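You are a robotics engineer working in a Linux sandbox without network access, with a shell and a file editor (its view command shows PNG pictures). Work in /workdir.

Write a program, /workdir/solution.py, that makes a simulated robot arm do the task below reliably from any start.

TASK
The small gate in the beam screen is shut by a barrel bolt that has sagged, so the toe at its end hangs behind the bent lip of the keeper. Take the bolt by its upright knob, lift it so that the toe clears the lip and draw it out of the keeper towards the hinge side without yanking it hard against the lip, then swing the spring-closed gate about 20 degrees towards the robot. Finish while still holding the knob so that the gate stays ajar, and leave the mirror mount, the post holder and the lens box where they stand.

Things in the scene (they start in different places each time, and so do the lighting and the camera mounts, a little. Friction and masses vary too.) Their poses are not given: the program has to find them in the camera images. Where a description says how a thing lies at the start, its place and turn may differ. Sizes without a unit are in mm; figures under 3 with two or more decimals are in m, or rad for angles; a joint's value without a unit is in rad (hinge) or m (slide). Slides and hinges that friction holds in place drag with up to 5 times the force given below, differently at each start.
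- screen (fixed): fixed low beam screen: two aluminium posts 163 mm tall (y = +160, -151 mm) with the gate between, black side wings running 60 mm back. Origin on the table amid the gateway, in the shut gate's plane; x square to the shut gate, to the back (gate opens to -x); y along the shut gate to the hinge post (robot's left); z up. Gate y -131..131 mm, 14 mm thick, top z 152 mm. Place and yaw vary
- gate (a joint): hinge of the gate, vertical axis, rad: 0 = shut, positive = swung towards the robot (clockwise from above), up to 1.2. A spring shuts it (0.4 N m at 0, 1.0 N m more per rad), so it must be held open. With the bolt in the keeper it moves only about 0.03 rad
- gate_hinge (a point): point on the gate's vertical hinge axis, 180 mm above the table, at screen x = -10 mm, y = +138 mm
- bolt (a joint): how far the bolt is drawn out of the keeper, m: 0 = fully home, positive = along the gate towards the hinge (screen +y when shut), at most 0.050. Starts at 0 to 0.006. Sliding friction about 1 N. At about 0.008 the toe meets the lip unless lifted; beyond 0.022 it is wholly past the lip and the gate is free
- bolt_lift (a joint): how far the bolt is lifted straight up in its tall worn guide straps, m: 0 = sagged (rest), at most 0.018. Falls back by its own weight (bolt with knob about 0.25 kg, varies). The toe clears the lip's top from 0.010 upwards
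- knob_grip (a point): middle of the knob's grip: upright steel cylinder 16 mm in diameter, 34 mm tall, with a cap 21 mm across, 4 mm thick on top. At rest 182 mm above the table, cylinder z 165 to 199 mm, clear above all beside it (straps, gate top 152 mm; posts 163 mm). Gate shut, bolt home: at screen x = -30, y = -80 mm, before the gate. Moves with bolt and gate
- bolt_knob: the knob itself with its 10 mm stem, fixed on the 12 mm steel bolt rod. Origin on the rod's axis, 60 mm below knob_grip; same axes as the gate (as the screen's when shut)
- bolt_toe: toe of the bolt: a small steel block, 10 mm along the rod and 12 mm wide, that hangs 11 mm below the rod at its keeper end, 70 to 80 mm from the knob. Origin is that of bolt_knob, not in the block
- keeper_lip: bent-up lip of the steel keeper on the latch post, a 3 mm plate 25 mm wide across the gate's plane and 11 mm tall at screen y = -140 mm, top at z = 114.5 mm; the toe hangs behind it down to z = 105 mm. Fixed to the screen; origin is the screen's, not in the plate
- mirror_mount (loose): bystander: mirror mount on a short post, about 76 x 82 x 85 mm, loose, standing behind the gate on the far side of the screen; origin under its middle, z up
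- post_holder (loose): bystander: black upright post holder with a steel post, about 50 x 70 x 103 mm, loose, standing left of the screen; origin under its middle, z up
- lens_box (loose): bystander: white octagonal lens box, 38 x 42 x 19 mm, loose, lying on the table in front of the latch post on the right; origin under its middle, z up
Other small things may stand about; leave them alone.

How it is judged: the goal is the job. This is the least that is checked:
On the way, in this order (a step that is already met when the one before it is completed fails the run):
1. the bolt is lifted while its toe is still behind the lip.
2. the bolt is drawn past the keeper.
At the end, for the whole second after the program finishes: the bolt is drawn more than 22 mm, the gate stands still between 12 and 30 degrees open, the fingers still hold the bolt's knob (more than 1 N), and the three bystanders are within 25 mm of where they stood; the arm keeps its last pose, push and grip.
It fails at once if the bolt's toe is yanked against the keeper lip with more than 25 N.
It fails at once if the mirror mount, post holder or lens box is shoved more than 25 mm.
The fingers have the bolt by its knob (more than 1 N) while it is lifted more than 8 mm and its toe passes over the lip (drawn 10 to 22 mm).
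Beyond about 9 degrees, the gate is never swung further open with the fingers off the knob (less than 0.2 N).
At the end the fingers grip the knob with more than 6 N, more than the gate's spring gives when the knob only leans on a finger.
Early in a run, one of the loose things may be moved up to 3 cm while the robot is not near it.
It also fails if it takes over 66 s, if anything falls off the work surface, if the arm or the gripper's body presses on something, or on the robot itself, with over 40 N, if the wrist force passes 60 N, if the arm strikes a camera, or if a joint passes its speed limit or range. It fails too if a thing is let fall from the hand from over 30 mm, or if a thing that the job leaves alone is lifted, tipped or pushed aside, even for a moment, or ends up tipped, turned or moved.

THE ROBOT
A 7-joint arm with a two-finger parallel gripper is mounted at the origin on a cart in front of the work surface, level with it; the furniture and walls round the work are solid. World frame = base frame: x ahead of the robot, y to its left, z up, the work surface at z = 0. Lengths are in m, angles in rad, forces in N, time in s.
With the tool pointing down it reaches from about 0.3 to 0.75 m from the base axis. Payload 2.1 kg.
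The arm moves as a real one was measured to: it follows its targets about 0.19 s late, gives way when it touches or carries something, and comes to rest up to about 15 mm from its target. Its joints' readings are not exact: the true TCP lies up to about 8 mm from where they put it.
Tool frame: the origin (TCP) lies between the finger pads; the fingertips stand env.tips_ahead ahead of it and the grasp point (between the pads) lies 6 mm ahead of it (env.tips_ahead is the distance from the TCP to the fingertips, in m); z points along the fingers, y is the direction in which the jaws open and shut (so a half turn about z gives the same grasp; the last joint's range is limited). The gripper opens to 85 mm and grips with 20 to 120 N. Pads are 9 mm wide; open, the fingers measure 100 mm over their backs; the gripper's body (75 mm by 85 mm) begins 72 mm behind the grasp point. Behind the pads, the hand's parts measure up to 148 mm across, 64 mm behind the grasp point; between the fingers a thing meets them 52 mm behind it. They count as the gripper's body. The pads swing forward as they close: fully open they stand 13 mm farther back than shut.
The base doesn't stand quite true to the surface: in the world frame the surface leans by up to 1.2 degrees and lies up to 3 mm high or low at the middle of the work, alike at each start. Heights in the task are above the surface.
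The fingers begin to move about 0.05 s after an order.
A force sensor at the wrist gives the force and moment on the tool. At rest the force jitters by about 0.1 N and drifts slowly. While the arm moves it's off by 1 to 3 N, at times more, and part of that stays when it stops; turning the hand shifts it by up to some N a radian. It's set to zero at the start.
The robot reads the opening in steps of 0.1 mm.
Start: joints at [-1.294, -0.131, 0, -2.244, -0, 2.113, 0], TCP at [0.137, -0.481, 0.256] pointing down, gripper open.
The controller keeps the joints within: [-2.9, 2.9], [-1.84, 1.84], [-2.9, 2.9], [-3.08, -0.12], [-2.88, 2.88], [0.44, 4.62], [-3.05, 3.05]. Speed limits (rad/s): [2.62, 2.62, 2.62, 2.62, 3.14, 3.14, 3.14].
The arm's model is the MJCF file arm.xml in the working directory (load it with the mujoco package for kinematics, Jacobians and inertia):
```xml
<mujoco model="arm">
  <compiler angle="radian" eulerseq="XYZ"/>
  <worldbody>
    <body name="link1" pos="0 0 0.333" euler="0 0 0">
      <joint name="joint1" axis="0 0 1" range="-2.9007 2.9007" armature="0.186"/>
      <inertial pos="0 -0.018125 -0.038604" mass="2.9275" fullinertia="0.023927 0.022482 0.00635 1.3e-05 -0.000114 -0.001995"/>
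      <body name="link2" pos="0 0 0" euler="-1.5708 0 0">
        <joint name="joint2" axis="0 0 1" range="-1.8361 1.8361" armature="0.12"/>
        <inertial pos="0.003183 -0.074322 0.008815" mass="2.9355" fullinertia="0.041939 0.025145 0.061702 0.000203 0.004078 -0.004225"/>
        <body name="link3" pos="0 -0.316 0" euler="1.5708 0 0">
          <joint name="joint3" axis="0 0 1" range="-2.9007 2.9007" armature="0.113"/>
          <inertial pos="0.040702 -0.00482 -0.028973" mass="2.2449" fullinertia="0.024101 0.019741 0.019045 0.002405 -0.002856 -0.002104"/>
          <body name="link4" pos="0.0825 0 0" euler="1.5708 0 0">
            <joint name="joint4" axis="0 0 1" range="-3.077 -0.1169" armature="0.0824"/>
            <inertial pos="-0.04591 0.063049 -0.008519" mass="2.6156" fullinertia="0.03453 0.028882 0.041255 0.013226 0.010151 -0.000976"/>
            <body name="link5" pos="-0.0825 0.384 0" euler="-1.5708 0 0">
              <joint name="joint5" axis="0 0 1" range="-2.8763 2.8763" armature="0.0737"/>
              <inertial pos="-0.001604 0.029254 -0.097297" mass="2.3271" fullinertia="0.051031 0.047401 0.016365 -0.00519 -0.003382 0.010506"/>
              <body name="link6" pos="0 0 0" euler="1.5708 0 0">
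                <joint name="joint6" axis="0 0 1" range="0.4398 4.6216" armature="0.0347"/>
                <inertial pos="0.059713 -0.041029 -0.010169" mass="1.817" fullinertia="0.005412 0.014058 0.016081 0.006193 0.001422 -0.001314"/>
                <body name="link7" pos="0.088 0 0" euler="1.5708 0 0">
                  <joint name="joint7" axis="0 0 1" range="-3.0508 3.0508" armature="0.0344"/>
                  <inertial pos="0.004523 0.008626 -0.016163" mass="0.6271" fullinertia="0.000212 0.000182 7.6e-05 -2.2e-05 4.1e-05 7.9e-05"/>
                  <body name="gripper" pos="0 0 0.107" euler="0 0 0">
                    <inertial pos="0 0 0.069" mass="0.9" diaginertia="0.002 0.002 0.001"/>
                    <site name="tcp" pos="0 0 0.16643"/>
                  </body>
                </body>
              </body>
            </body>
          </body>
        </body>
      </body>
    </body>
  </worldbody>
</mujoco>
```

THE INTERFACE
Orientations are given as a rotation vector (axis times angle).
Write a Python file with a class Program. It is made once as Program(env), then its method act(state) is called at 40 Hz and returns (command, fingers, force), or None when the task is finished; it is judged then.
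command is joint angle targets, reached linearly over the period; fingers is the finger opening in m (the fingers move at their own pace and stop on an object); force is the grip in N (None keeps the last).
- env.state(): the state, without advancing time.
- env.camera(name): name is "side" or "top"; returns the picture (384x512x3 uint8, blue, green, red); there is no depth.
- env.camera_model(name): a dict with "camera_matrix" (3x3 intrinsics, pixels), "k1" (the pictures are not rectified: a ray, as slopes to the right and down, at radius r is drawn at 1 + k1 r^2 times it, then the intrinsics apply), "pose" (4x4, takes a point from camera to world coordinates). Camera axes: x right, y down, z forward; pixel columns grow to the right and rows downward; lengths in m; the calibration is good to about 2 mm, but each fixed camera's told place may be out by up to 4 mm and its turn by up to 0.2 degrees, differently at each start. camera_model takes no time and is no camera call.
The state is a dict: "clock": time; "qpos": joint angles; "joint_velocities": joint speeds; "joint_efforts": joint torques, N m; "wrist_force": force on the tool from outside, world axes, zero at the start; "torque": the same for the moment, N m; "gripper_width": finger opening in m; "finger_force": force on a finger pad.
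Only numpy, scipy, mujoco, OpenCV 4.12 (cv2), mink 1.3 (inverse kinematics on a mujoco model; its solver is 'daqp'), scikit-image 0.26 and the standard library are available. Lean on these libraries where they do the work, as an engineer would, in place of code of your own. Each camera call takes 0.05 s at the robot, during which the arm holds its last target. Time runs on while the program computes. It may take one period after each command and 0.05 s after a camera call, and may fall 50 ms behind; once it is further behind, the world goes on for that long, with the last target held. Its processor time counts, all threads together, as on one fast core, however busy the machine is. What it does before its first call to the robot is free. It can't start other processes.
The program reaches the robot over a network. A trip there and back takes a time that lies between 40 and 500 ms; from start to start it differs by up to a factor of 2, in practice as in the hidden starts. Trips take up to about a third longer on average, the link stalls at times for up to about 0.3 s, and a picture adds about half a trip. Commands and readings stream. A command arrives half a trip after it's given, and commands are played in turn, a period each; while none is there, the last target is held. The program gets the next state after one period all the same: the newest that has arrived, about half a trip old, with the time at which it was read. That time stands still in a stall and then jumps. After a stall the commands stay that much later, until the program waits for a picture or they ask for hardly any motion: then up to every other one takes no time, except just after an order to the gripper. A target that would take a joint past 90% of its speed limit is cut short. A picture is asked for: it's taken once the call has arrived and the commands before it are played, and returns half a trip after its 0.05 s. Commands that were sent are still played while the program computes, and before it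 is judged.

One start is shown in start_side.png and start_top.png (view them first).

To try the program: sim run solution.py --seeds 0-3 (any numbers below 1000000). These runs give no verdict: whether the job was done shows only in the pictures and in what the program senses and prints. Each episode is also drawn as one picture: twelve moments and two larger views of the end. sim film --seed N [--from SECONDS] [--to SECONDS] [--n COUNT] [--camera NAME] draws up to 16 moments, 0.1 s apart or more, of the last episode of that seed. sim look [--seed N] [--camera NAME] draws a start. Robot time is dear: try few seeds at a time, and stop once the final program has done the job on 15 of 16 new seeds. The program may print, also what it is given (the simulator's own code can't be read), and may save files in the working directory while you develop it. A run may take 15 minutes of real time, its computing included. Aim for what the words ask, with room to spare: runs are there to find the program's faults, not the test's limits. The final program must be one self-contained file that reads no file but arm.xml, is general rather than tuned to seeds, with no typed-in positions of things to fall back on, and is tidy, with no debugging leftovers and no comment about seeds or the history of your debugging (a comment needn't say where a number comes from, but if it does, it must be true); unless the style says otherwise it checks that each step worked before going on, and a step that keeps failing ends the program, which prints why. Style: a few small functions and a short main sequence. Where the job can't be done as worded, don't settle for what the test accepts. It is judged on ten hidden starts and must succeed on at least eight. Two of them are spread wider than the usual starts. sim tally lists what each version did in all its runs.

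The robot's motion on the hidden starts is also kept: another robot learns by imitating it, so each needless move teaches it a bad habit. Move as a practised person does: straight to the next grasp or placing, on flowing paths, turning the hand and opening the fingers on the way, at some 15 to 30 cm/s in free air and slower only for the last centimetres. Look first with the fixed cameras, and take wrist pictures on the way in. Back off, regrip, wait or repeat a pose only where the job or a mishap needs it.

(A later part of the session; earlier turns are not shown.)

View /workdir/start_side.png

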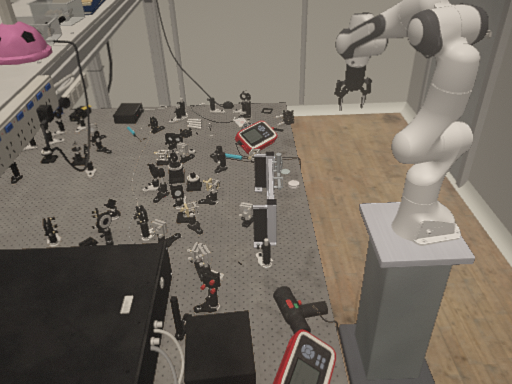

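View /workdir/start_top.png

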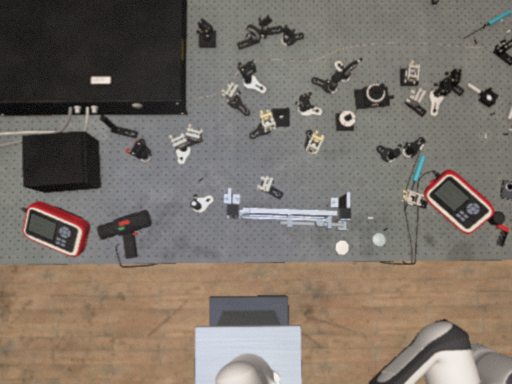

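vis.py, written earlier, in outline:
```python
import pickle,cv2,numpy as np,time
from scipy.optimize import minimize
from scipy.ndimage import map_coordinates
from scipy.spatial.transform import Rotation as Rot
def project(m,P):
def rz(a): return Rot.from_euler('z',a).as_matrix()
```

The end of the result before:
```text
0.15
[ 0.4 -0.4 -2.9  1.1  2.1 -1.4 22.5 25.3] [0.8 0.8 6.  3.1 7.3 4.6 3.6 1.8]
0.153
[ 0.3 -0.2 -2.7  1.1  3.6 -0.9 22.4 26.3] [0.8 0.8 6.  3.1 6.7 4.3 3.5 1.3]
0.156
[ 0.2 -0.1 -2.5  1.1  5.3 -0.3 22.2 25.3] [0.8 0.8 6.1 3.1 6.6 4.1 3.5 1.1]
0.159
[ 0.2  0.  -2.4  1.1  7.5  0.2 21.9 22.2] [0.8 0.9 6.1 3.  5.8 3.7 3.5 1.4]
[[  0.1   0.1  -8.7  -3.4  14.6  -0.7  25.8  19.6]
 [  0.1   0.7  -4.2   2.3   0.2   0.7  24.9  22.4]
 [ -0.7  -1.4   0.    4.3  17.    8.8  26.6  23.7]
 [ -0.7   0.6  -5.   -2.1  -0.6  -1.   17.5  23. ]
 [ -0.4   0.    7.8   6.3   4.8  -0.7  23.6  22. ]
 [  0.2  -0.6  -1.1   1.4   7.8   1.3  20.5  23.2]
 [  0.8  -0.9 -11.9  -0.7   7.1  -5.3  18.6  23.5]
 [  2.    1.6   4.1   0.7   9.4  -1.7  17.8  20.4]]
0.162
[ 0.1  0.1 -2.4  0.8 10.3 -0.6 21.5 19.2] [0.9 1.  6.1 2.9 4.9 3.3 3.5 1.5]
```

```bash
cd /workdir; cat > ik.py <<'E'
import numpy as np,mujoco,mink,time,itertools
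from scipy.spatial.transform import Rotation as Rot, Slerp
np.set_printoptions(precision=2,suppress=True,linewidth=200)
m=mujoco.MjModel.from_xml_path('arm.xml')
q0=np.array([-1.294,-0.131,0,-2.244,0,2.113,0])
def run(x,y,yaw,tilt):
    c=mink.Configuration(m,q0); ft=mink.FrameTask('tcp','site',1.,.3); po=mink.PostureTask(m,np.array([0,0,3,0,1,1,0])*2e-3); po.set_target(q0)
    lim=[mink.ConfigurationLimit(m,min_distance_from_limits=.08)]
    Q=[]
    def go(p,R):
        ft.set_target(mink.SE3.from_rotation_and_translation(mink.SO3.from_matrix(R.as_matrix()),p))
        for _ in range(2): c.integrate_inplace(mink.solve_ik(c,[ft,po],.025,'daqp',1e-3,limits=lim),.025)
        Q.append(c.q.copy()); return np.linalg.norm(ft.compute_error(c)[:3])*1000
    T=c.get_transform_frame_to_world('tcp','site'); p0=T.translation(); R0=Rot.from_matrix(T.rotation().as_matrix())
    S=Rot.from_euler('z',yaw,degrees=True); k=S.apply([-.03,-.077,.18])+[x,y,0]; h=S.apply([-.01,.138,.18])+[x,y,0]
    R=S*Rot.from_euler('x',tilt,degrees=True)*Rot.from_matrix([[0,-1,0],[-1,0,0],[0,0,-1]])
    sl=Slerp([0,1],Rot.concatenate([R0,R]))
    for s in np.linspace(0,1,100): e=go(p0+(k-p0)*s,sl(s))
    qa=c.q.copy()
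    for s in np.linspace(0,1,100):
        G=Rot.from_euler('z',-20*s,degrees=True); e2=go(h+G.apply(k-h+S.apply([0,.033*s,.015])),G*R)
    print(x,y,yaw,qa,'%.1f'%e,c.q,'%.1f'%e2,'%.2f'%(abs(np.diff(Q[:100],axis=0)).max()*40))
for tilt in(55,):
  for x,y,yaw in itertools.product((.45,.52,.59),(-.25,-.06,.13),(-18,0,18)): run(x,y,yaw,tilt)
E
python ik.py
```

```text
0.45 -0.25 -18 [-1.07  0.44  0.07 -1.84  0.66  1.56  0.63] 0.0 [-1.07  0.04  0.01 -2.38  0.88  1.8   0.67] 0.0 0.40
0.45 -0.25 0 [-1.    0.67  0.08 -1.46  0.49  1.32  0.57] 0.0 [-1.06  0.27  0.01 -2.06  0.68  1.59  0.59] 0.0 0.42
0.45 -0.25 18 [-0.89  0.93  0.09 -0.99  0.35  1.05  0.49] 0.1 [-0.99  0.49  0.01 -1.71  0.51  1.37  0.51] 0.0 1.08
0.45 -0.06 -18 [-0.84  0.06  0.08 -2.4   0.85  1.8   0.62] 0.0 [-0.71 -0.4  -0.   -2.87  1.13  2.01  0.75] 0.0 0.53
0.45 -0.06 0 [-0.79  0.27  0.09 -2.1   0.66  1.62  0.57] 0.0 [-0.77 -0.13 -0.01 -2.6   0.88  1.81  0.63] 0.0 0.39
0.45 -0.06 18 [-0.71  0.46  0.11 -1.79  0.49  1.44  0.52] 0.0 [-0.74  0.09 -0.   -2.3   0.67  1.63  0.54] 0.0 0.40
0.45 0.13 -18 [-0.44 -0.22  0.13 -2.74  1.21  2.04  0.7 ] 0.0 [ 0.51 -0.56 -0.38 -3.    1.68  2.7   0.82] 23.6 0.91
0.45 0.13 0 [-0.47  0.02  0.13 -2.46  0.93  1.86  0.65] 0.0 [-0.23 -0.44  0.01 -2.92  1.25  2.11  0.79] 0.0 0.60
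0.45 0.13 18 [-0.44  0.24  0.14 -2.16  0.71  1.69  0.61] 0.0 [-0.33 -0.18 -0.   -2.65  0.97  1.88  0.67] 0.0 0.45
0.52 -0.25 -18 [-1.    0.55  0.09 -1.67  0.7   1.57  0.73] 0.0 [-0.96  0.14  0.02 -2.27  0.96  1.85  0.74] 0.0 0.40
0.52 -0.25 0 [-0.93  0.84  0.1  -1.19  0.54  1.27  0.69] 0.0 [-0.97  0.36  0.03 -1.93  0.74  1.61  0.68] 0.0 0.64
0.52 -0.25 18 [-0.84  1.24  0.19 -0.46  0.36  0.9   0.68] 13.3 [-0.92  0.61  0.03 -1.52  0.56  1.35  0.61] 0.0 2.91
0.52 -0.06 -18 [-0.76  0.19  0.1  -2.24  0.9   1.83  0.7 ] 0.0 [-0.58 -0.22  0.02 -2.71  1.24  2.1   0.77] 0.0 0.53
0.52 -0.06 0 [-0.73  0.41  0.11 -1.9   0.69  1.62  0.66] 0.0 [-0.67  0.01  0.01 -2.44  0.95  1.85  0.69] 0.0 0.39
0.52 -0.06 18 [-0.65  0.64  0.12 -1.52  0.52  1.38  0.62] 0.0 [-0.67  0.23  0.02 -2.12  0.73  1.64  0.62] 0.0 0.58
0.52 0.13 -18 [-0.4  -0.03  0.14 -2.54  1.22  2.08  0.74] 0.0 [ 0.03 -0.37  0.06 -2.87  1.74  2.47  0.82] 0.0 0.82
0.52 0.13 0 [-0.44  0.19  0.14 -2.25  0.93  1.87  0.72] 0.0 [-0.19 -0.22  0.02 -2.71  1.3   2.14  0.79] 0.0 0.54
0.52 0.13 18 [-0.41  0.41  0.15 -1.91  0.71  1.65  0.69] 0.0 [-0.29  0.    0.02 -2.45  0.99  1.89  0.71] 0.0 0.52
0.59 -0.25 -18 [-0.93  0.69  0.11 -1.46  0.73  1.56  0.84] 0.0 [-0.86  0.25  0.04 -2.12  1.01  1.9   0.82] 0.0 0.43
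0.59 -0.25 0 [-0.86  1.14  0.14 -0.67  0.58  1.13  0.88] 0.7 [-0.89  0.48  0.04 -1.75  0.79  1.62  0.77] 0.0 2.03
0.59 -0.25 18 [-0.81  1.39  0.39 -0.24  0.21  0.87  0.81] 67.3 [-0.89  0.78  0.09 -1.26  0.59  1.32  0.74] 0.0 5.56
0.59 -0.06 -18 [-0.7   0.33  0.12 -2.04  0.92  1.85  0.78] 0.0 [-0.5  -0.05  0.03 -2.53  1.29  2.15  0.81] 0.0 0.51
0.59 -0.06 0 [-0.68  0.57  0.13 -1.65  0.71  1.59  0.77] 0.0 [-0.6   0.15  0.03 -2.25  0.99  1.88  0.76] 0.0 0.44
0.59 -0.06 18 [-0.6   0.87  0.14 -1.14  0.54  1.28  0.74] 0.1 [-0.61  0.38  0.03 -1.91  0.77  1.63  0.71] 0.0 1.10
0.59 0.13 -18 [-0.37  0.14  0.15 -2.33  1.2   2.11  0.81] 0.0 [ 0.02 -0.16  0.05 -2.65  1.72  2.47  0.82] 0.0 0.73
0.59 0.13 0 [-0.41  0.35  0.15 -2.01  0.92  1.86  0.8 ] 0.0 [-0.17 -0.03  0.03 -2.5   1.3   2.16  0.82] 0.0 0.48
0.59 0.13 18 [-0.38  0.6   0.16 -1.61  0.7   1.6   0.79] 0.0 [-0.27  0.17  0.03 -2.22  1.    1.89  0.77] 0.0 0.75
```

```bash
cd /workdir; cat > exp1.py <<'E'
import sys; sys.path.insert(0,'/workdir')
import numpy as np,mujoco,mink,pickle,time
from scipy.spatial.transform import Rotation as Rot, Slerp
E
sed '/^if __name__/,$d' vis.py >> exp1.py; sed '/^if __name__/,$d;1d' vis2.py >> exp1.py; cat >> exp1.py <<'E'
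def mj(s): s=min(max(s,0),1); return s**3*(10-15*s+6*s*s)
class Program:
    def __init__(s,env):
        s.m=mujoco.MjModel.from_xml_path('arm.xml'); s.env=env; s.g=s.main(); s.log=[]
    def act(s,st):
        s.st=st; return next(s.g,None)
    def fk(s,q):
        T=mink.Configuration(s.m,q).get_transform_frame_to_world('tcp','site'); return T.translation(),Rot.from_matrix(T.rotation().as_matrix())
    def main(s):
        env=s.env; m=s.m; D={}
        for n in('top','side'): D[n]=env.camera(n); D[n+'_m']=env.camera_model(n)
        v,*p=coarse(D['top'],D['top_m']); a,_=fit(D['top'],D['top_m'],p,faces(.152)); b,_=fit(D['side'],D['side_m'],a,faces(.152),1)
        x,y,yaw=(a[0]+b[0])/2,a[1],(a[2]+b[2])/2
        q0=s.st['qpos']; c=mink.Configuration(m,q0); ft=mink.FrameTask('tcp','site',1.,.3); po=mink.PostureTask(m,np.array([0,0,3,0,1,1,0])*2e-3); po.set_target(q0)
        def go(p,R):
            ft.set_target(mink.SE3.from_rotation_and_translation(mink.SO3.from_matrix(R.as_matrix()),p))
            for _ in range(2): c.integrate_inplace(mink.solve_ik(c,[ft,po],.025,'daqp',1e-4),.025)
            pm,Rm=s.fk(s.st['qpos'])
            s.log.append(dict(s.st,cmd=c.q.copy(),p=p,pm=pm,er=(Rm*R.inv()).as_rotvec())); return c.q.copy(),.05,40
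        p0,R0=s.fk(q0)
        S=Rot.from_euler('z',yaw); k=S.apply([-.03,-.077,.18])+[x,y,0]
        R=S*Rot.from_euler('x',55,degrees=True)*Rot.from_matrix([[0,-1,0],[-1,0,0],[0,0,-1]]); ax=R.apply([0,0,1])
        sl=Slerp([0,1],Rot.concatenate([R0,R]))
        e=k-.006*ax+[0,0,.055]; c1=e-.16*ax
        for i in range(170):
            u=mj(i/130); yield go((1-u)**2*p0+2*u*(1-u)*c1+u*u*e,sl(mj(i/105)))
        for d in([0,0,.015],[0,.03,0],[-.03,0,0],[.03,0,0],[0,-.03,0],[0,0,-.015]):
            for i in range(80): yield go(e+np.array(d)*min(i/50,1),R)
            e=e+d
        for n in('top','side'): D[n+'2']=env.camera(n)
        D['log']=s.log; D['k']=k; D['ab']=(a,b)
        pickle.dump(D,open('data/e_%d.pkl'%(x*1e4),'wb'))
E
sim run exp1.py --seeds 0-1; ls data pics
cat > pl.py <<'E'
import pickle,glob,numpy as np,cv2
from vis import project
np.set_printoptions(precision=1,suppress=True,linewidth=200)
ims=[]
for f in sorted(glob.glob('data/e_*')):
    D=pickle.load(open(f,'rb')); L=D['log']; e=L[-1]['p']
    for i in range(0,len(L),10):
        l=L[i]; print(i,'%.2f'%l['clock'],(l['p']-e)*1e3,(l['pm']-e)*1e3,(l['qpos']-l['cmd'])*1e3,l['wrist_force'],'%.1f'%(l['gripper_width']*1e3))
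    r=[]
    for n in('top','side'):
        u=project(D[n+'_m'],np.array([D['k'],L[-1]['pm']])); c=u[0].astype(int)-[60,70]
        im=cv2.resize(D[n+'2'][c[1]:c[1]+120,c[0]:c[0]+140],None,fx=6,fy=6,interpolation=cv2.INTER_CUBIC)
        for w in u: cv2.circle(im,tuple(((w-c+.5)*6-.5).astype(int).tolist()),3,(0,0,255),-1)
        r.append(im)
    ims.append(np.hstack(r))
cv2.imwrite('T.png',np.vstack(ims))
E
python pl.py; python -c "import matplotlib"
```

View /workdir/T.png

```text
seed 0: ran (20.43 s, 0.12 s of it while the program computed)
  peaks (forces smoothed over 0.04 s; joint_speed as a share of its limit): {'wrist_N': 0.7, 'joint_speed': 0.22}
seed 1: ran (21.32 s, 0.11 s of it while the program computed)
  peaks (forces smoothed over 0.04 s; joint_speed as a share of its limit): {'wrist_N': 0.98, 'joint_speed': 0.22}
seed 0 drawn, picture: /workdir/pics/film_10_0.png
seed 1 drawn, picture: /workdir/pics/film_10_1.png
2 run
data:
e_5013.pkl
e_5462.pkl
s0.pkl
s1.pkl
s2.pkl
s3.pkl
s4.pkl
s5.pkl
s6.pkl
s7.pkl

pics:
film_10_0.png
film_10_1.png
0 0.00 [-332.5 -307.1   17.2] [-332.5 -307.1   17.2] [0. 0. 0. 0. 0. 0. 0.] [0. 0. 0.] 85.4
10 1.57 [-329.8 -305.6   17.8] [-332.5 -307.1   17.2] [-4.1 -2.6 -1.3 -6.2 -1.5 10.6 -6.7] [ 0.   0.1 -0. ] 85.4
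20 1.88 [-314.  -297.    21.3] [-332.5 -307.1   17.2] [-31.5 -19.   -5.3 -42.7 -11.4  71.7 -45.6] [-0.1  0.  -0. ] 85.4
30 2.06 [-279.3 -277.7   28.6] [-332.5 -307.    17. ] [ -92.9  -61.    -9.3 -124.3  -40.8  197.2 -126.3] [ 0.   0.1 -0.2] 59.5
40 2.28 [-228.2 -247.4   38.1] [-331.4 -306.2   16.5] [-175.3 -137.6  -11.3 -249.  -102.7  365.  -238.4] [-0.3  0.1  0.2] 50.0
50 2.62 [-168.5 -208.3   46.5] [-310.4 -288.1   19.4] [-217.6 -233.    -8.3 -361.  -194.2  455.  -310.9] [-0.7 -0.1 -0.3] 50.0
60 2.88 [-110.5 -164.6   50.6] [-268.  -261.9   29.3] [-214.6 -299.    -6.6 -392.6 -276.8  445.8 -342.8] [-0.1 -0.6  0.1] 50.0
70 3.08 [ -62.7 -120.4   48.1] [-222.7 -233.3   37.8] [-196.4 -318.9  -10.9 -350.8 -342.7  377.8 -352. ] [0.5 1.2 1.1] 50.0
80 3.35 [-29.7 -80.1  39.3] [-158.7 -190.1   45.6] [-151.4 -253.6  -13.9 -201.6 -334.4  218.9 -283.6] [-0.2 -1.3  0.7] 50.0
90 3.55 [-11.  -46.8  26.8] [-112.8 -155.8   46.8] [-135.4 -176.7  -12.8  -62.7 -302.5   93.6 -212.7] [ 0.8 -1.  -0.3] 50.0
100 3.83 [ -2.9 -22.4  14.3] [ -61.  -110.2   40.9] [-109.3  -67.2   -5.5   65.5 -201.5  -23.6 -105.7] [ 1.5 -0.4  0.7] 50.0
110 4.05 [-0.5 -7.5  5.1] [-31.6 -77.3  31.3] [ -93.2   -3.     1.1  117.6 -127.3  -73.   -44.5] [ 0.5 -0.2  0.5] 50.0
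120 4.35 [-0.  -1.1  0.7] [-10.7 -42.1  19.9] [-58.2  35.7   4.  119.  -62.3 -87.6  -7.9] [ 0.4 -0.5 -0.1] 50.0
130 4.63 [0. 0. 0.] [ -4.9 -24.    9.9] [-35.3  37.7   4.8  87.  -39.2 -66.2  -4.2] [ 0.5 -0.3  0.6] 50.0
140 4.80 [0. 0. 0.] [ -2.2 -15.    2.5] [-21.   37.7   4.9  64.9 -29.8 -45.6  -4.2] [ 0.  -0.4  0.2] 50.0
150 5.10 [0. 0. 0.] [-0.5 -5.2 -5.4] [ -5.4  35.8   4.9  39.3 -21.8 -23.1  -4.2] [-0.  -0.1  0.2] 50.0
160 5.34 [0. 0. 0.] [-0.9 -4.1 -5.5] [ -4.6  31.5   4.9  32.8 -20.7 -19.5  -4.2] [ 0.2 -0.4  0.7] 50.0
170 5.62 [0. 0. 0.] [-1.1 -4.  -5.1] [ -4.6  29.5   4.9  31.4 -20.6 -18.9  -4.2] [ 0.2 -0.2  0.7] 50.0
180 5.79 [0. 0. 3.] [-1.1 -3.9 -5.2] [ -4.3  33.2   5.   28.9 -20.8 -13.8  -7.7] [ 0.2 -0.4  0.8] 50.0
190 6.05 [0. 0. 6.] [-1.1 -3.9 -5.2] [ -4.1  36.9   5.3  26.5 -21.1  -8.8 -11.1] [ 0.2 -0.4  0.7] 50.0
200 6.34 [0. 0. 9.] [-1.  -3.9 -4.7] [ -3.8  39.7   5.5  24.2 -21.   -3.8 -14.6] [ 0.2 -0.3  0.6] 50.0
210 6.60 [ 0.  0. 12.] [-0.6 -4.2 -2.5] [ -3.6  38.7   5.7  21.8 -20.9   1.2 -18. ] [ 0.1 -0.3  0.6] 50.0
220 6.76 [ 0.  0. 15.] [-0.4 -4.4 -1.2] [ -3.3  39.4   6.   19.3 -21.1   6.1 -21.5] [ 0.1 -0.2  0.7] 50.0
230 7.11 [ 0.  0. 15.] [ 0.2 -4.7  1.6] [ -3.4  33.4   6.   19.3 -20.5   6.2 -20. ] [0.  0.  0.6] 50.0
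240 7.36 [ 0.  0. 15.] [ 0.6 -5.   4. ] [ -3.4  28.6   6.   19.3 -20.    6.2 -17. ] [ 0.3 -0.3  0.6] 50.0
250 7.50 [ 0.  0. 15.] [ 0.8 -5.1  5.3] [ -3.4  25.9   6.   19.3 -19.8   6.2 -15.3] [ 0.2 -0.3  0.6] 50.0
260 7.88 [ 0.  6. 15.] [ 1.  -5.2  6.3] [-11.3  35.2   5.9  36.4 -24.7  -2.5 -15.5] [ 0.3 -0.3  0.6] 50.0
270 8.04 [ 0. 12. 15.] [ 1.  -5.2  6.3] [-20.2  46.5   6.7  53.3 -29.8 -10.9 -17. ] [ 0.3 -0.1  0.5] 50.0
280 8.38 [ 0. 18. 15.] [ 1.3 -3.6  6.5] [-27.3  56.4   7.6  67.4 -32.6 -19.3 -17.9] [ 0.1 -0.7  0.5] 50.0
290 8.57 [ 0. 24. 15.] [1.1 1.5 7.2] [-30.2  61.6   8.4  74.6 -34.4 -27.6 -18. ] [ 0.3 -0.4  0.3] 50.0
300 8.85 [ 0. 30. 15.] [0.2 7.8 8.5] [-32.3  62.7   9.2  77.6 -36.1 -35.9 -17.8] [ 0.  -0.1  0.4] 50.0
310 9.13 [ 0. 30. 15.] [-0.7 13.4  9.5] [-27.5  53.8  10.3  64.7 -31.4 -35.1 -16.4] [ 0.2 -0.5  0.8] 50.0
320 9.33 [ 0. 30. 15.] [-0.6 18.5  9.6] [-20.5  45.8  10.3  52.5 -27.3 -29.7 -14.9] [ 0.4 -0.3  0.5] 50.0
330 9.61 [ 0. 30. 15.] [-0.5 25.1  9.6] [-11.1  34.3  10.3  35.6 -22.1 -20.9 -12.7] [ 0.5 -0.3  1. ] 50.0
340 9.84 [-6. 30. 15.] [-0.9 26.5  9.8] [ -4.3  42.9  11.9  47.8 -17.6 -18.1  -4.9] [ 0.2 -0.5  0.8] 50.0
350 10.03 [-12.  30.  15.] [-0.9 26.5  9.8] [  1.1  55.3  13.2  64.5 -13.7 -17.4   2.4] [ 0.2 -0.4  0.6] 50.0
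360 10.38 [-18.  30.  15.] [-2.3 26.7  9.5] [  6.6  65.4  12.8  77.   -9.6 -17.    9.6] [ 0.2 -0.4  0.6] 50.0
370 10.60 [-24.  30.  15.] [-6.  27.   9.7] [ 12.3  68.9   9.5  81.1  -5.5 -16.5  16.8] [ 0.5 -0.4  0.8] 50.0
380 10.88 [-30.  30.  15.] [-11.5  28.1  10.5] [ 18.1  66.4   4.9  78.2  -1.2 -15.9  23.9] [ 0.2 -0.3  0.9] 50.0
390 11.12 [-30.  30.  15.] [-16.1  28.9  11.1] [ 16.5  54.2   1.3  62.1  -1.1 -16.   23.9] [-0.  -0.6  0.5] 50.0
400 11.37 [-30.  30.  15.] [-20.8  29.2  11.7] [ 11.6  42.4  -0.   46.2  -1.1 -16.   23.9] [ 0.1 -0.4  0.6] 50.0
410 11.62 [-30.  30.  15.] [-25.   29.5  12.3] [  6.7  31.6  -0.9  31.8  -1.1 -16.   21.1] [ 0.1 -0.3  0.9] 50.0
420 11.81 [-24.  30.  15.] [-25.7  29.9  12.6] [  0.8  16.5  -2.6  12.3  -5.3 -16.5  13.6] [ 0.3 -0.3  0.7] 50.0
430 12.12 [-18.  30.  15.] [-25.8  29.9  12.5] [ -4.8   3.6  -3.8  -5.2  -9.5 -16.7   6.4] [ 0.4 -0.3  0.7] 50.0
440 12.36 [-12.  30.  15.] [-25.6  29.7  12.4] [-10.4  -9.1  -5.  -22.3 -13.5 -15.8  -0.9] [ 0.4 -0.1  0.5] 50.0
450 12.63 [-6. 30. 15.] [-24.9  29.2  11.9] [-15.3 -21.9  -6.2 -39.7 -17.4 -12.1  -8.1] [ 0.1 -0.1  0.9] 50.0
460 12.88 [ 0. 30. 15.] [-22.7  30.2  11.9] [-15.5 -34.9  -7.1 -55.2 -21.2  -7.4 -15.5] [ 0.1 -0.1  0.7] 50.0
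470 13.03 [ 0. 30. 15.] [-20.4  30.8  12.9] [-11.9 -34.8  -6.  -50.7 -21.3  -5.2 -15.4] [ 0.3 -0.4  0.8] 50.0
480 13.38 [ 0. 30. 15.] [-13.7  30.8  13.4] [ -4.3 -23.6  -4.8 -32.4 -18.8  -3.1 -15.4] [ 0.2 -0.2  0.5] 50.0
490 13.63 [ 0. 30. 15.] [-9.7 30.6 12.5] [ -0.3 -12.6  -4.4 -19.9 -16.8  -2.9 -15.4] [ 0.2 -0.2  0.6] 50.0
500 13.85 [ 0. 24. 15.] [-9.2 30.3 12.2] [  8.2 -21.3  -4.2 -33.6 -11.6   5.5 -13.5] [ 0.2 -0.2  0.7] 50.0
510 14.08 [ 0. 18. 15.] [-9.1 30.2 12.3] [ 17.3 -32.3  -5.1 -49.4  -6.2  13.9 -11.8] [ 0.1 -0.2  0.7] 50.0
520 14.28 [ 0. 12. 15.] [-9.  30.1 12.3] [ 26.4 -43.3  -5.9 -65.6  -1.   22.2 -10.2] [ 0.1 -0.1  0.6] 50.0
530 14.63 [ 0.  6. 15.] [-5.8 26.5 12.2] [ 33.6 -45.3  -6.8 -68.4   4.2  30.7  -8.7] [ 0.2 -0.3  0.6] 50.0
540 14.86 [ 0.  0. 15.] [-4.1 20.8 11.5] [ 35.2 -47.4  -7.7 -73.4   9.3  39.2  -7.3] [-0.1 -0.4  0.4] 50.0
550 15.12 [ 0.  0. 15.] [-2.  14.2 10.9] [ 27.8 -36.7  -8.7 -59.2   9.5  39.   -7.5] [-0.1 -0.   0.8] 50.0
560 15.36 [ 0.  0. 15.] [-0.5  8.7 10.7] [ 20.7 -27.   -8.7 -45.6   9.5  36.3  -7.5] [ 0.3 -0.4  0.5] 50.0
570 15.62 [ 0.  0. 15.] [ 0.4  3.5 11.1] [ 12.8 -16.5  -8.7 -30.8   9.5  29.1  -7.5] [ 0.6 -0.3  0.7] 50.0
580 15.88 [ 0.  0. 12.] [ 0.7  2.9 10.9] [ 11.7 -17.2  -8.9 -24.9   9.8  22.4  -4. ] [ 0.4 -0.1  0.7] 50.0
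590 16.10 [0. 0. 9.] [ 0.7  2.8 11. ] [ 11.5 -20.7  -9.1 -22.1  10.   17.1  -0.5] [ 0.5 -0.   0.7] 50.0
600 16.34 [0. 0. 6.] [ 0.7  2.9 10.8] [ 11.2 -23.9  -9.4 -19.8  10.3  12.1   2.9] [ 0.3 -0.2  0.7] 50.0
610 16.63 [0. 0. 3.] [0.4 3.1 8.7] [ 11.  -22.9  -9.6 -17.5  10.5   7.2   6.4] [ 0.3 -0.1  0.7] 50.0
620 16.85 [0. 0. 0.] [0.1 3.3 7. ] [ 10.8 -23.   -9.9 -15.3  10.8   2.2   9.8] [ 0.3 -0.3  0.8] 50.0
630 17.05 [0. 0. 0.] [-0.1  3.5  5.5] [ 10.8 -19.7  -9.9 -15.3  10.8   2.2   9.8] [ 0.4 -0.5  0.9] 50.0
640 17.34 [0. 0. 0.] [-0.4  3.9  2.9] [ 10.8 -14.3  -9.9 -15.3  10.8   2.2   9.8] [ 0.3 -0.4  0.7] 50.0
0 0.00 [-379.9 -477.4   17.2] [-379.9 -477.4   17.2] [0. 0. 0. 0. 0. 0. 0.] [0. 0. 0.] 85.4
10 1.79 [-376.9 -474.6   17.8] [-379.9 -477.4   17.2] [-5.3  0.9 -1.7 -2.2 -1.5 10.3 -8.1] [-0.1  0.  -0. ] 85.4
20 2.10 [-358.5 -457.8   21.3] [-379.9 -477.4   17.2] [-41.4   5.2  -7.2 -15.7 -11.6  68.9 -55.7] [0.  0.1 0.2] 85.4
30 2.33 [-318.5 -420.6   28.6] [-379.9 -477.4   17.1] [-125.5    4.1  -13.3  -50.1  -44.9  187.6 -156.6] [-0.  -0.  -0.2] 73.2
40 2.63 [-259.5 -363.8   38.1] [-379.1 -477.    16.9] [-249.1  -21.8  -16.5 -111.2 -120.1  338.9 -300.2] [-0.2 -0.1  0.2] 50.0
50 2.73 [-190.7 -294.    46.5] [-376.8 -474.4   16.3] [-383.7  -82.1  -16.1 -188.2 -244.2  468.2 -458.4] [-0.7 -0.5  0.4] 50.0
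60 3.12 [-124.  -220.3   50.6] [-335.8 -436.4   17.6] [-426.5 -161.5   -3.8 -232.7 -383.8  440.2 -503.5] [ 0.5 -0.7  0.5] 50.0
70 3.42 [ -69.4 -151.7   48.1] [-284.8 -383.7   28.8] [-422.2 -235.8   -2.3 -223.9 -477.9  317.2 -486.3] [ 0.5 -0.5  0.8] 50.0
80 3.59 [-32.  -94.6  39.3] [-238.3 -336.1   38.2] [-408.4 -276.2   -1.6 -181.8 -537.4  196.7 -436.4] [-0.3 -0.3 -1.3] 50.0
90 3.79 [-11.3 -51.9  26.8] [-182.6 -277.3   44.9] [-360.8 -261.7   -1.5 -102.8 -518.1   61.9 -329. ] [1.2 0.1 0.2] 50.0
100 4.17 [ -2.6 -23.6  14.3] [ -88.6 -168.8   44.5] [-228.3 -145.8    0.3   11.4 -323.7  -67.6 -132.1] [ 0.5 -0.2 -0.1] 50.0
110 4.37 [-0.3 -7.7  5.1] [ -54.8 -121.6   38.7] [-189.7  -89.3    3.8   52.7 -234.9 -104.7  -68. ] [ 1.3 -0.5  1.3] 50.0
120 4.67 [-0.  -1.1  0.7] [-23.6 -63.7  27.9] [-118.4  -25.2    6.1   67.3 -118.6 -111.1  -18.6] [ 0.6 -0.6 -1.2] 50.0
130 4.90 [ 0. -0.  0.] [ -8.7 -35.1  17.1] [-70.6   4.1   7.1  61.8 -66.  -81.8  -6.2] [ 0.1  0.1 -0.7] 50.0
140 5.17 [ 0. -0.  0.] [ -3.6 -13.7   5.5] [-30.5  11.3   7.2  35.7 -36.7 -42.   -5.5] [-0.2 -0.1 -0.4] 50.0
150 5.36 [ 0. -0.  0.] [-2.9 -5.8  0.7] [-15.5  11.3   7.2  22.  -26.8 -24.4  -5.5] [-0.1 -0.3 -0.6] 50.0
160 5.62 [ 0. -0.  0.] [-2.9 -2.5 -1.9] [ -9.5  11.3   7.2  14.5 -21.9 -15.7  -5.4] [-0.2 -0.1 -0.6] 50.0
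170 5.81 [ 0. -0.  0.] [-2.8 -2.5 -2.1] [ -9.5  11.3   7.2  14.1 -21.5 -15.1  -5.5] [-0.2 -0.2 -0.5] 50.0
180 6.17 [ 0. -0.  3.] [-2.8 -2.5 -2.1] [ -9.3  15.7   7.5  12.3 -20.7 -10.6  -9.8] [-0.2 -0.2 -0.5] 50.0
190 6.41 [ 0. -0.  6.] [-2.8 -2.5 -2.1] [ -9.1  20.    7.9  10.5 -20.   -6.2 -14.1] [-0.2 -0.3 -0.5] 50.0
200 6.60 [ 0. -0.  9.] [-2.8 -2.5 -2.1] [ -9.   24.3   8.3   8.6 -19.3  -1.8 -18.5] [-0.1 -0.2 -0.5] 50.0
210 6.85 [ 0. -0. 12.] [-2.7 -2.5 -2. ] [ -8.8  28.5   8.6   6.6 -18.    2.7 -22.9] [-0.2 -0.1 -0.5] 50.0
220 7.16 [ 0. -0. 15.] [-2.5 -2.4 -1.8] [ -8.6  32.7   9.    4.6 -16.5   7.1 -27.2] [-0.1 -0.2 -0.6] 50.0
230 7.42 [ 0. -0. 15.] [-2.3 -2.4 -0.8] [ -8.7  30.7   9.1   4.6 -16.3   7.1 -26.6] [-0.2 -0.3 -0.6] 50.0
240 7.67 [ 0. -0. 15.] [-1.8 -2.6  1.8] [ -8.7  25.    9.1   4.6 -16.3   7.1 -22.7] [-0.  -0.4 -0.6] 50.0
250 7.79 [ 0. -0. 15.] [-1.6 -2.7  3.1] [ -8.7  22.3   9.1   4.6 -16.3   7.1 -20.7] [-0.2 -0.4 -0.3] 50.0
260 7.98 [ 0.  6. 15.] [-1.3 -2.9  4.9] [-18.8  25.    8.3  14.2 -22.6  -1.4 -21.1] [-0.1 -0.3 -0.4] 50.0
270 8.41 [ 0. 12. 15.] [-1.1 -3.   5.7] [-30.2  29.7   8.8  23.5 -29.2  -9.8 -23.2] [-0.1 -0.1 -0.5] 50.0
280 8.68 [ 0. 18. 15.] [-1.1 -2.6  5.7] [-41.   35.9   9.4  32.6 -35.4 -18.2 -26.1] [-0.2 -0.4 -0.7] 50.0
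290 8.88 [ 0. 24. 15.] [-0.4  1.3  6.4] [-46.   41.7   9.9  41.4 -38.6 -26.6 -26.5] [-0.2 -0.4 -0.5] 50.0
300 9.17 [ 0. 30. 15.] [0.6 8.2 7.9] [-45.5  46.1  10.5  49.9 -40.1 -35.  -23.9] [-0.1 -0.3 -0.6] 50.0
310 9.42 [ 0. 30. 15.] [ 0.7 13.8  8.9] [-37.9  43.4  11.9  46.7 -34.7 -34.7 -20. ] [-0.2 -0.  -0.7] 50.0
320 9.67 [ 0. 30. 15.] [ 0.6 20.1  9.1] [-26.9  38.3  11.9  38.9 -28.3 -28.5 -16.6] [ 0.1 -0.3 -0.5] 50.0
330 9.93 [ 0. 30. 15.] [ 0.6 26.2  9.1] [-15.5  32.4  11.9  30.3 -22.  -20.1 -13.1] [-0.2  0.  -0.7] 50.0
340 10.15 [-6. 30. 15.] [ 0.3 27.6  9.2] [-10.5  45.1  13.3  47.2 -19.8 -18.3  -6.4] [-0.  -0.2 -0.5] 50.0
350 10.41 [-12.  30.  15.] [ 0.2 27.   9.1] [ -8.2  60.   13.6  66.4 -18.4 -18.6  -0.9] [-0.  -0.2 -0.5] 50.0
360 10.59 [-18.  30.  15.] [ 0.2 27.   9.1] [ -5.8  75.2  15.2  85.8 -16.9 -18.8   4.5] [-0.  -0.2 -0.6] 50.0
370 10.90 [-24.  30.  15.] [-2.2 27.2  9. ] [ -3.3  85.   15.5  97.4 -15.3 -18.9   9.8] [ 0.2 -0.1 -0.4] 50.0
380 11.15 [-30.  30.  15.] [-6.2 27.5  9.2] [ -0.7  89.8  14.8 102.9 -13.5 -18.8  15. ] [ 0.2 -0.2 -0.8] 50.0
390 11.43 [-30.  30.  15.] [-12.3  28.1   9.7] [ -0.6  73.3  11.3  82.  -13.5 -18.8  15. ] [ 0.1 -0.2 -0.8] 50.0
400 11.68 [-30.  30.  15.] [-18.   28.6  10.1] [ -0.6  57.7   8.3  62.5 -13.5 -18.2  15. ] [-0.1 -0.5 -0.7] 50.0
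410 11.88 [-30.  30.  15.] [-22.5  29.1  10.4] [ -0.6  45.4   5.9  46.9 -13.5 -17.7  15. ] [-0.2 -0.2 -0.3] 50.0
420 12.17 [-24.  30.  15.] [-27.5  29.6  10.9] [ -3.2  15.5   1.9  10.2 -15.3 -16.5   9.8] [-0.1 -0.1 -0.7] 50.0
430 12.37 [-18.  30.  15.] [-28.   29.8  11.1] [ -5.7  -2.1   0.3 -11.6 -16.8 -15.6   4.5] [-0.  -0.2 -0.6] 50.0
440 12.62 [-12.  30.  15.] [-28.   29.7  11. ] [ -8.2 -17.4  -1.2 -31.4 -18.3 -14.9  -0.9] [ 0.1 -0.2 -0.3] 50.0
450 12.88 [-6. 30. 15.] [-27.3  29.1  10.6] [-10.5 -32.6  -2.7 -51.  -19.7 -11.1  -6.4] [ 0.  -0.1 -0.5] 50.0
460 13.16 [ 0. 30. 15.] [-25.6  28.3  11.3] [-12.4 -47.8  -4.3 -67.9 -20.9  -7.5 -12.1] [-0.3 -0.1 -0.5] 50.0
470 13.42 [ 0. 30. 15.] [-21.7  28.2  13.3] [ -9.6 -44.3  -4.3 -57.1 -20.3  -6.4 -12.1] [-0.2 -0.3 -0.5] 50.0
480 13.63 [ 0. 30. 15.] [-17.8  28.1  13.1] [ -7.1 -34.4  -4.3 -44.8 -19.   -6.  -12.1] [-0.1 -0.3 -0.7] 50.0
490 13.89 [ 0. 30. 15.] [-11.8  27.8  12.6] [ -3.9 -18.5  -4.3 -25.6 -17.1  -6.  -12.1] [ 0.1 -0.4 -0.7] 50.0
500 14.16 [ 0. 24. 15.] [-9.1 27.6 11.8] [  7.9 -15.8  -3.4 -25.  -10.4   2.6  -8.5] [-0.1 -0.  -0.4] 50.0
510 14.37 [ 0. 18. 15.] [-8.9 27.5 11.8] [ 19.6 -21.3  -3.9 -33.1  -3.8  11.   -5.1] [-0.2 -0.1 -0.6] 50.0
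520 14.62 [ 0. 12. 15.] [-8.9 27.5 11.9] [ 31.2 -27.5  -4.5 -42.    2.8  19.5  -1.8] [-0.2 -0.  -0.6] 50.0
530 14.88 [ 0.  6. 15.] [-7.6 26.8 12.1] [ 42.3 -31.4  -5.1 -47.2   9.3  27.8   1.5] [-0.  -0.  -0.4] 50.0
540 15.17 [ 0.  0. 15.] [-5.1 20.8 11.9] [ 43.6 -31.7  -5.7 -49.   15.8  36.2   4.7] [-0.2 -0.3 -0.7] 50.0
550 15.38 [ 0.  0. 15.] [-3.3 15.5 11.6] [ 36.  -27.   -7.1 -43.3  16.   36.1   4.6] [ 0.2 -0.4 -0.4] 50.0
560 15.67 [ 0.  0. 15.] [-1.   9.4 11.5] [ 25.7 -20.9  -7.1 -35.5  16.   35.4   4.6] [-0.3 -0.  -0.9] 50.0
570 15.91 [ 0.  0. 15.] [ 0.   4.9 12. ] [ 16.7 -15.7  -7.1 -28.4  16.   29.9   4.6] [-0.1 -0.1 -0.7] 50.0
580 16.12 [ 0.  0. 12.] [ 0.5  3.2 12.2] [ 12.9 -17.2  -7.4 -22.9  15.3  22.7   9. ] [-0.3 -0.3 -0.6] 50.0
590 16.41 [0. 0. 9.] [ 0.6  3.2 12.2] [ 12.6 -20.7  -7.8 -20.2  14.7  17.7  13.3] [-0.2 -0.2 -0.5] 50.0
600 16.57 [0. 0. 6.] [ 0.6  3.2 12.2] [ 12.5 -25.   -8.2 -18.3  14.   13.2  17.7] [-0.3 -0.2 -0.5] 50.0
610 16.88 [0. 0. 3.] [ 0.4  3.2 11. ] [ 12.3 -26.8  -8.6 -16.5  13.3   8.8  22. ] [-0.1 -0.2 -0.5] 50.0
620 17.13 [0. 0. 0.] [-0.   3.4  8.4] [ 12.1 -25.8  -8.9 -14.7  12.6   4.4  26.4] [-0.2 -0.  -0.5] 50.0
630 17.38 [0. 0. 0.] [-0.4  3.6  6.1] [ 12.2 -20.9  -9.  -14.7  12.6   4.4  25.3] [-0.1 -0.3 -0.8] 50.0
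640 17.62 [0. 0. 0.] [-0.8  3.8  3.8] [ 12.2 -16.1  -9.  -14.7  12.6   4.4  22. ] [-0.2 -0.  -0.6] 50.0
Traceback (most recent call last):
  File "<string>", line 1, in <module>
    import matplotlib
ModuleNotFoundError: No module named 'matplotlib'
```

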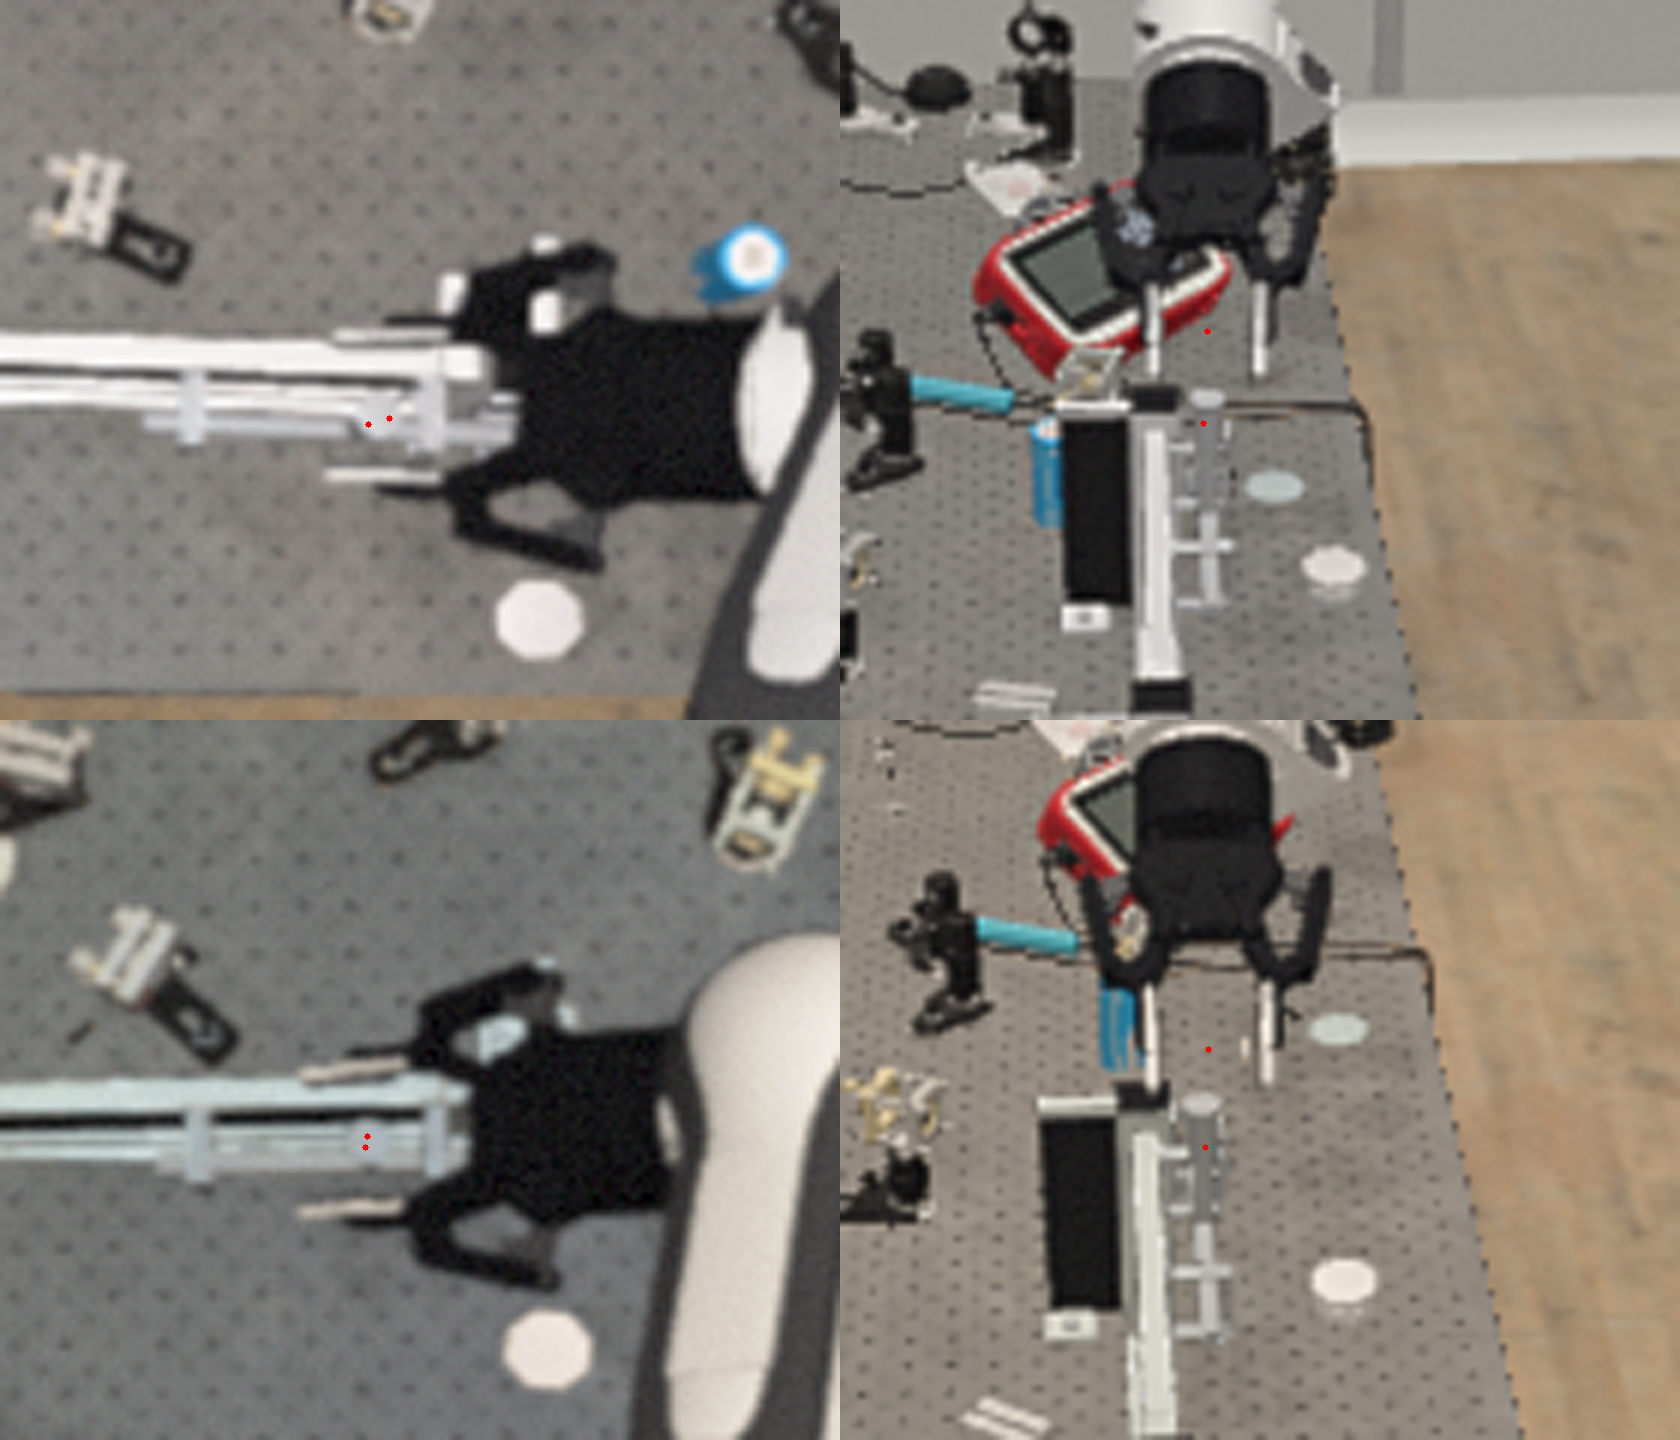

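```bash
cd /workdir; cat > idn.py <<'E'
import pickle,glob,numpy as np,mujoco
np.set_printoptions(precision=2,suppress=True,linewidth=220)
m=mujoco.MjModel.from_xml_path('arm.xml'); d=mujoco.MjData(m)
def JG(q):
    d.qpos[:]=q; mujoco.mj_forward(m,d); J=np.zeros((6,7)); mujoco.mj_jacSite(m,d,J[:3],J[3:],0); return J,d.qfrc_bias.copy()
Kq=np.diag([40,30,50,25,35,25,10.])
if __name__=='__main__':
  for f in sorted(glob.glob('data/e_*')):
    L=pickle.load(open(f,'rb'))['log']
    for i,j in((5,0),(185,169),(270,249),(350,329),(430,409),(510,489),(592,569)):
        l=L[i]; J,g=JG(l['qpos']); e=L[j]['cmd']-l['qpos']
        print(i,e*1e3,l['joint_efforts']-g,*[(Kq+J.T@np.diag([k]*3+[15]*3)@J)@e for k in(400,750)])
    print(np.linalg.inv((J@np.linalg.inv(Kq+J.T@np.diag([400]*3+[15]*3)@J)@J.T)[:3,:3]))
    c=np.array([l['clock'] for l in L])[1:]; print((c-.025*np.arange(len(c)))[::8])
E
python idn.py
```

```text
5 [-0.01  0.    0.   -0.    0.   -0.01  0.  ] [ 0.43 -0.07  0.46  0.06 -0.06  0.06  0.05] [-0.  0. -0. -0. -0. -0.  0.] [-0.  0. -0. -0. -0. -0.  0.]
185 [  4.58 -29.44  -4.86 -31.04  20.61  18.64   4.22] [ 0.73 -2.05  0.19 -0.34  1.07  0.39  0.21] [ 0.66 -1.94  0.42 -0.28  1.56  0.25  0.1 ] [ 1.38 -2.73  1.27  0.01  2.05 -0.18  0.1 ]
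270 [  3.4  -23.72  -6.04 -19.27  19.78  -6.15  14.03] [ 0.7  -1.9   0.23 -0.12  1.09 -0.55  0.44] [ 0.78 -2.05  0.6  -0.21  1.59 -1.06  0.32] [ 1.58 -3.34  1.58  0.14  2.15 -1.84  0.32]
350 [  9.25 -29.54 -10.26 -29.44  21.3   17.77  12.31] [ 0.71 -2.02 -0.28 -0.25  1.12  0.44  0.44] [ 0.66 -1.87 -0.08 -0.25  1.55  0.28  0.31] [ 1.29 -2.65  0.65  0.09  2.02 -0.12  0.31]
430 [ -6.2  -28.71   0.91 -28.29   1.13  15.63 -20.74] [-0.44 -1.97 -0.08 -0.2   0.09  0.5  -0.37] [-0.51 -1.58 -0.17 -0.5  -0.09  0.26 -0.48] [-0.72 -1.88 -0.35 -0.66 -0.27 -0.1  -0.48]
510 [ 0.15 10.43  4.44 17.25 16.76  2.91 15.43] [0.82 0.18 0.97 1.32 1.09 0.35 0.36] [ 0.25 -0.38  0.58  1.79  1.73  0.67  0.25] [ 0.67 -1.    1.07  2.99  2.54  1.13  0.25]
592 [-12.03  13.52   8.74  27.03  -9.48 -26.99   7.49] [-0.3   0.24  0.58  1.3  -0.3  -0.67  0.2 ] [-0.87 -0.19  0.13  1.16 -0.34 -0.91  0.08] [-1.37 -0.88 -0.29  1.74 -0.28 -0.92  0.08]
[[631.5  -49.5  -57.87]
 [-49.5  529.18   8.89]
 [-57.87   8.89 524.98]]
[1.39 1.35 1.41 1.4  1.33 1.31 1.39 1.4  1.36 1.33 1.38 1.32 1.41 1.32 1.32 1.41 1.41 1.33 1.37 1.4  1.37 1.4  1.32 1.39 1.32 1.37 1.38 1.34 1.28 1.32 1.38 1.27 1.38 1.41 1.32 1.4  1.37 1.35 1.38 1.41 1.36 1.38 1.37
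 1.39 1.31 1.41 1.37 1.41 1.4  1.38 1.39 1.4  1.33 1.39 1.4  1.38 1.41 1.4  1.34 1.31 1.41 1.41 1.38 1.35 1.36 1.31 1.37 1.38 1.4  1.4  1.38 1.4  1.41 1.4  1.38 1.37 1.41 1.37 1.35 1.32 1.37 1.38]
5 [-0.    0.    0.   -0.01 -0.    0.   -0.  ] [ 0.43 -0.1   0.55  0.01 -0.01 -0.05  0.04] [-0.  0. -0. -0. -0. -0.  0.] [-0.  0. -0. -0. -0. -0.  0.]
185 [  9.51 -11.33  -7.18 -14.07  21.37  14.99   5.45] [ 0.76 -0.36 -0.04 -0.14  1.12  0.44  0.21] [ 0.58 -0.83 -0.08  0.2   1.48  0.51  0.19] [ 1.06 -1.21  0.45  0.65  1.87  0.47  0.19]
270 [  8.66 -16.79  -9.06  -4.61  16.31  -7.13  16.6 ] [ 0.8  -1.83 -0.01  0.99  1.05 -0.29  0.3 ] [ 0.72 -2.16  0.11  1.03  1.61 -0.64  0.32] [ 1.25 -3.69  0.79  2.1   2.3  -1.08  0.32]
350 [ 12.77 -29.56 -10.5  -26.89  20.93  17.86  12.09] [ 0.79 -1.87 -0.26 -0.16  1.11  0.43  0.41] [ 0.73 -2.03 -0.2   0.02  1.52  0.27  0.3 ] [ 1.29 -2.96  0.45  0.56  1.96 -0.13  0.3 ]
430 [  0.63 -28.17  -3.41 -26.76  13.54  15.63 -15.03] [-0.08 -1.76 -0.26 -0.17  0.61  0.43 -0.23] [-0.08 -1.83 -0.23 -0.09  0.78  0.33 -0.34] [-0.02 -2.39 -0.14  0.11  0.89  0.03 -0.34]
510 [ 2.47  9.42  4.27 15.76 16.89  5.97 12.09] [0.74 0.25 0.91 1.48 1.06 0.3  0.26] [ 0.3  -0.56  0.49  2.    1.75  0.67  0.2 ] [ 0.67 -1.29  0.91  3.39  2.56  1.04  0.2 ]
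592 [-13.05  12.34   7.13  24.2  -15.97 -26.53  -4.6 ] [-0.47  0.16  0.36  1.5  -0.7  -0.75 -0.16] [-0.82 -0.17  0.09  1.08 -0.72 -0.83 -0.23] [-1.37 -0.67 -0.43  1.52 -0.71 -0.77 -0.23]
[[667.99   9.23 -85.5 ]
 [  9.23 508.57 -11.89]
 [-85.5  -11.89 531.03]]
[1.68 1.57 1.62 1.61 1.69 1.63 1.51 1.7  1.65 1.69 1.59 1.57 1.7  1.7  1.64 1.69 1.67 1.69 1.68 1.63 1.65 1.58 1.58 1.68 1.67 1.62 1.62 1.68 1.69 1.7  1.67 1.57 1.52 1.51 1.68 1.7  1.67 1.65 1.69 1.69 1.69 1.7  1.67
 1.68 1.68 1.62 1.67 1.67 1.7  1.7  1.7  1.65 1.69 1.64 1.64 1.64 1.65 1.68 1.69 1.66 1.66 1.67 1.68 1.64 1.65 1.67 1.67 1.64 1.69 1.66 1.69 1.68 1.67 1.64 1.68 1.59 1.59 1.66 1.66 1.65 1.64 1.68]
```

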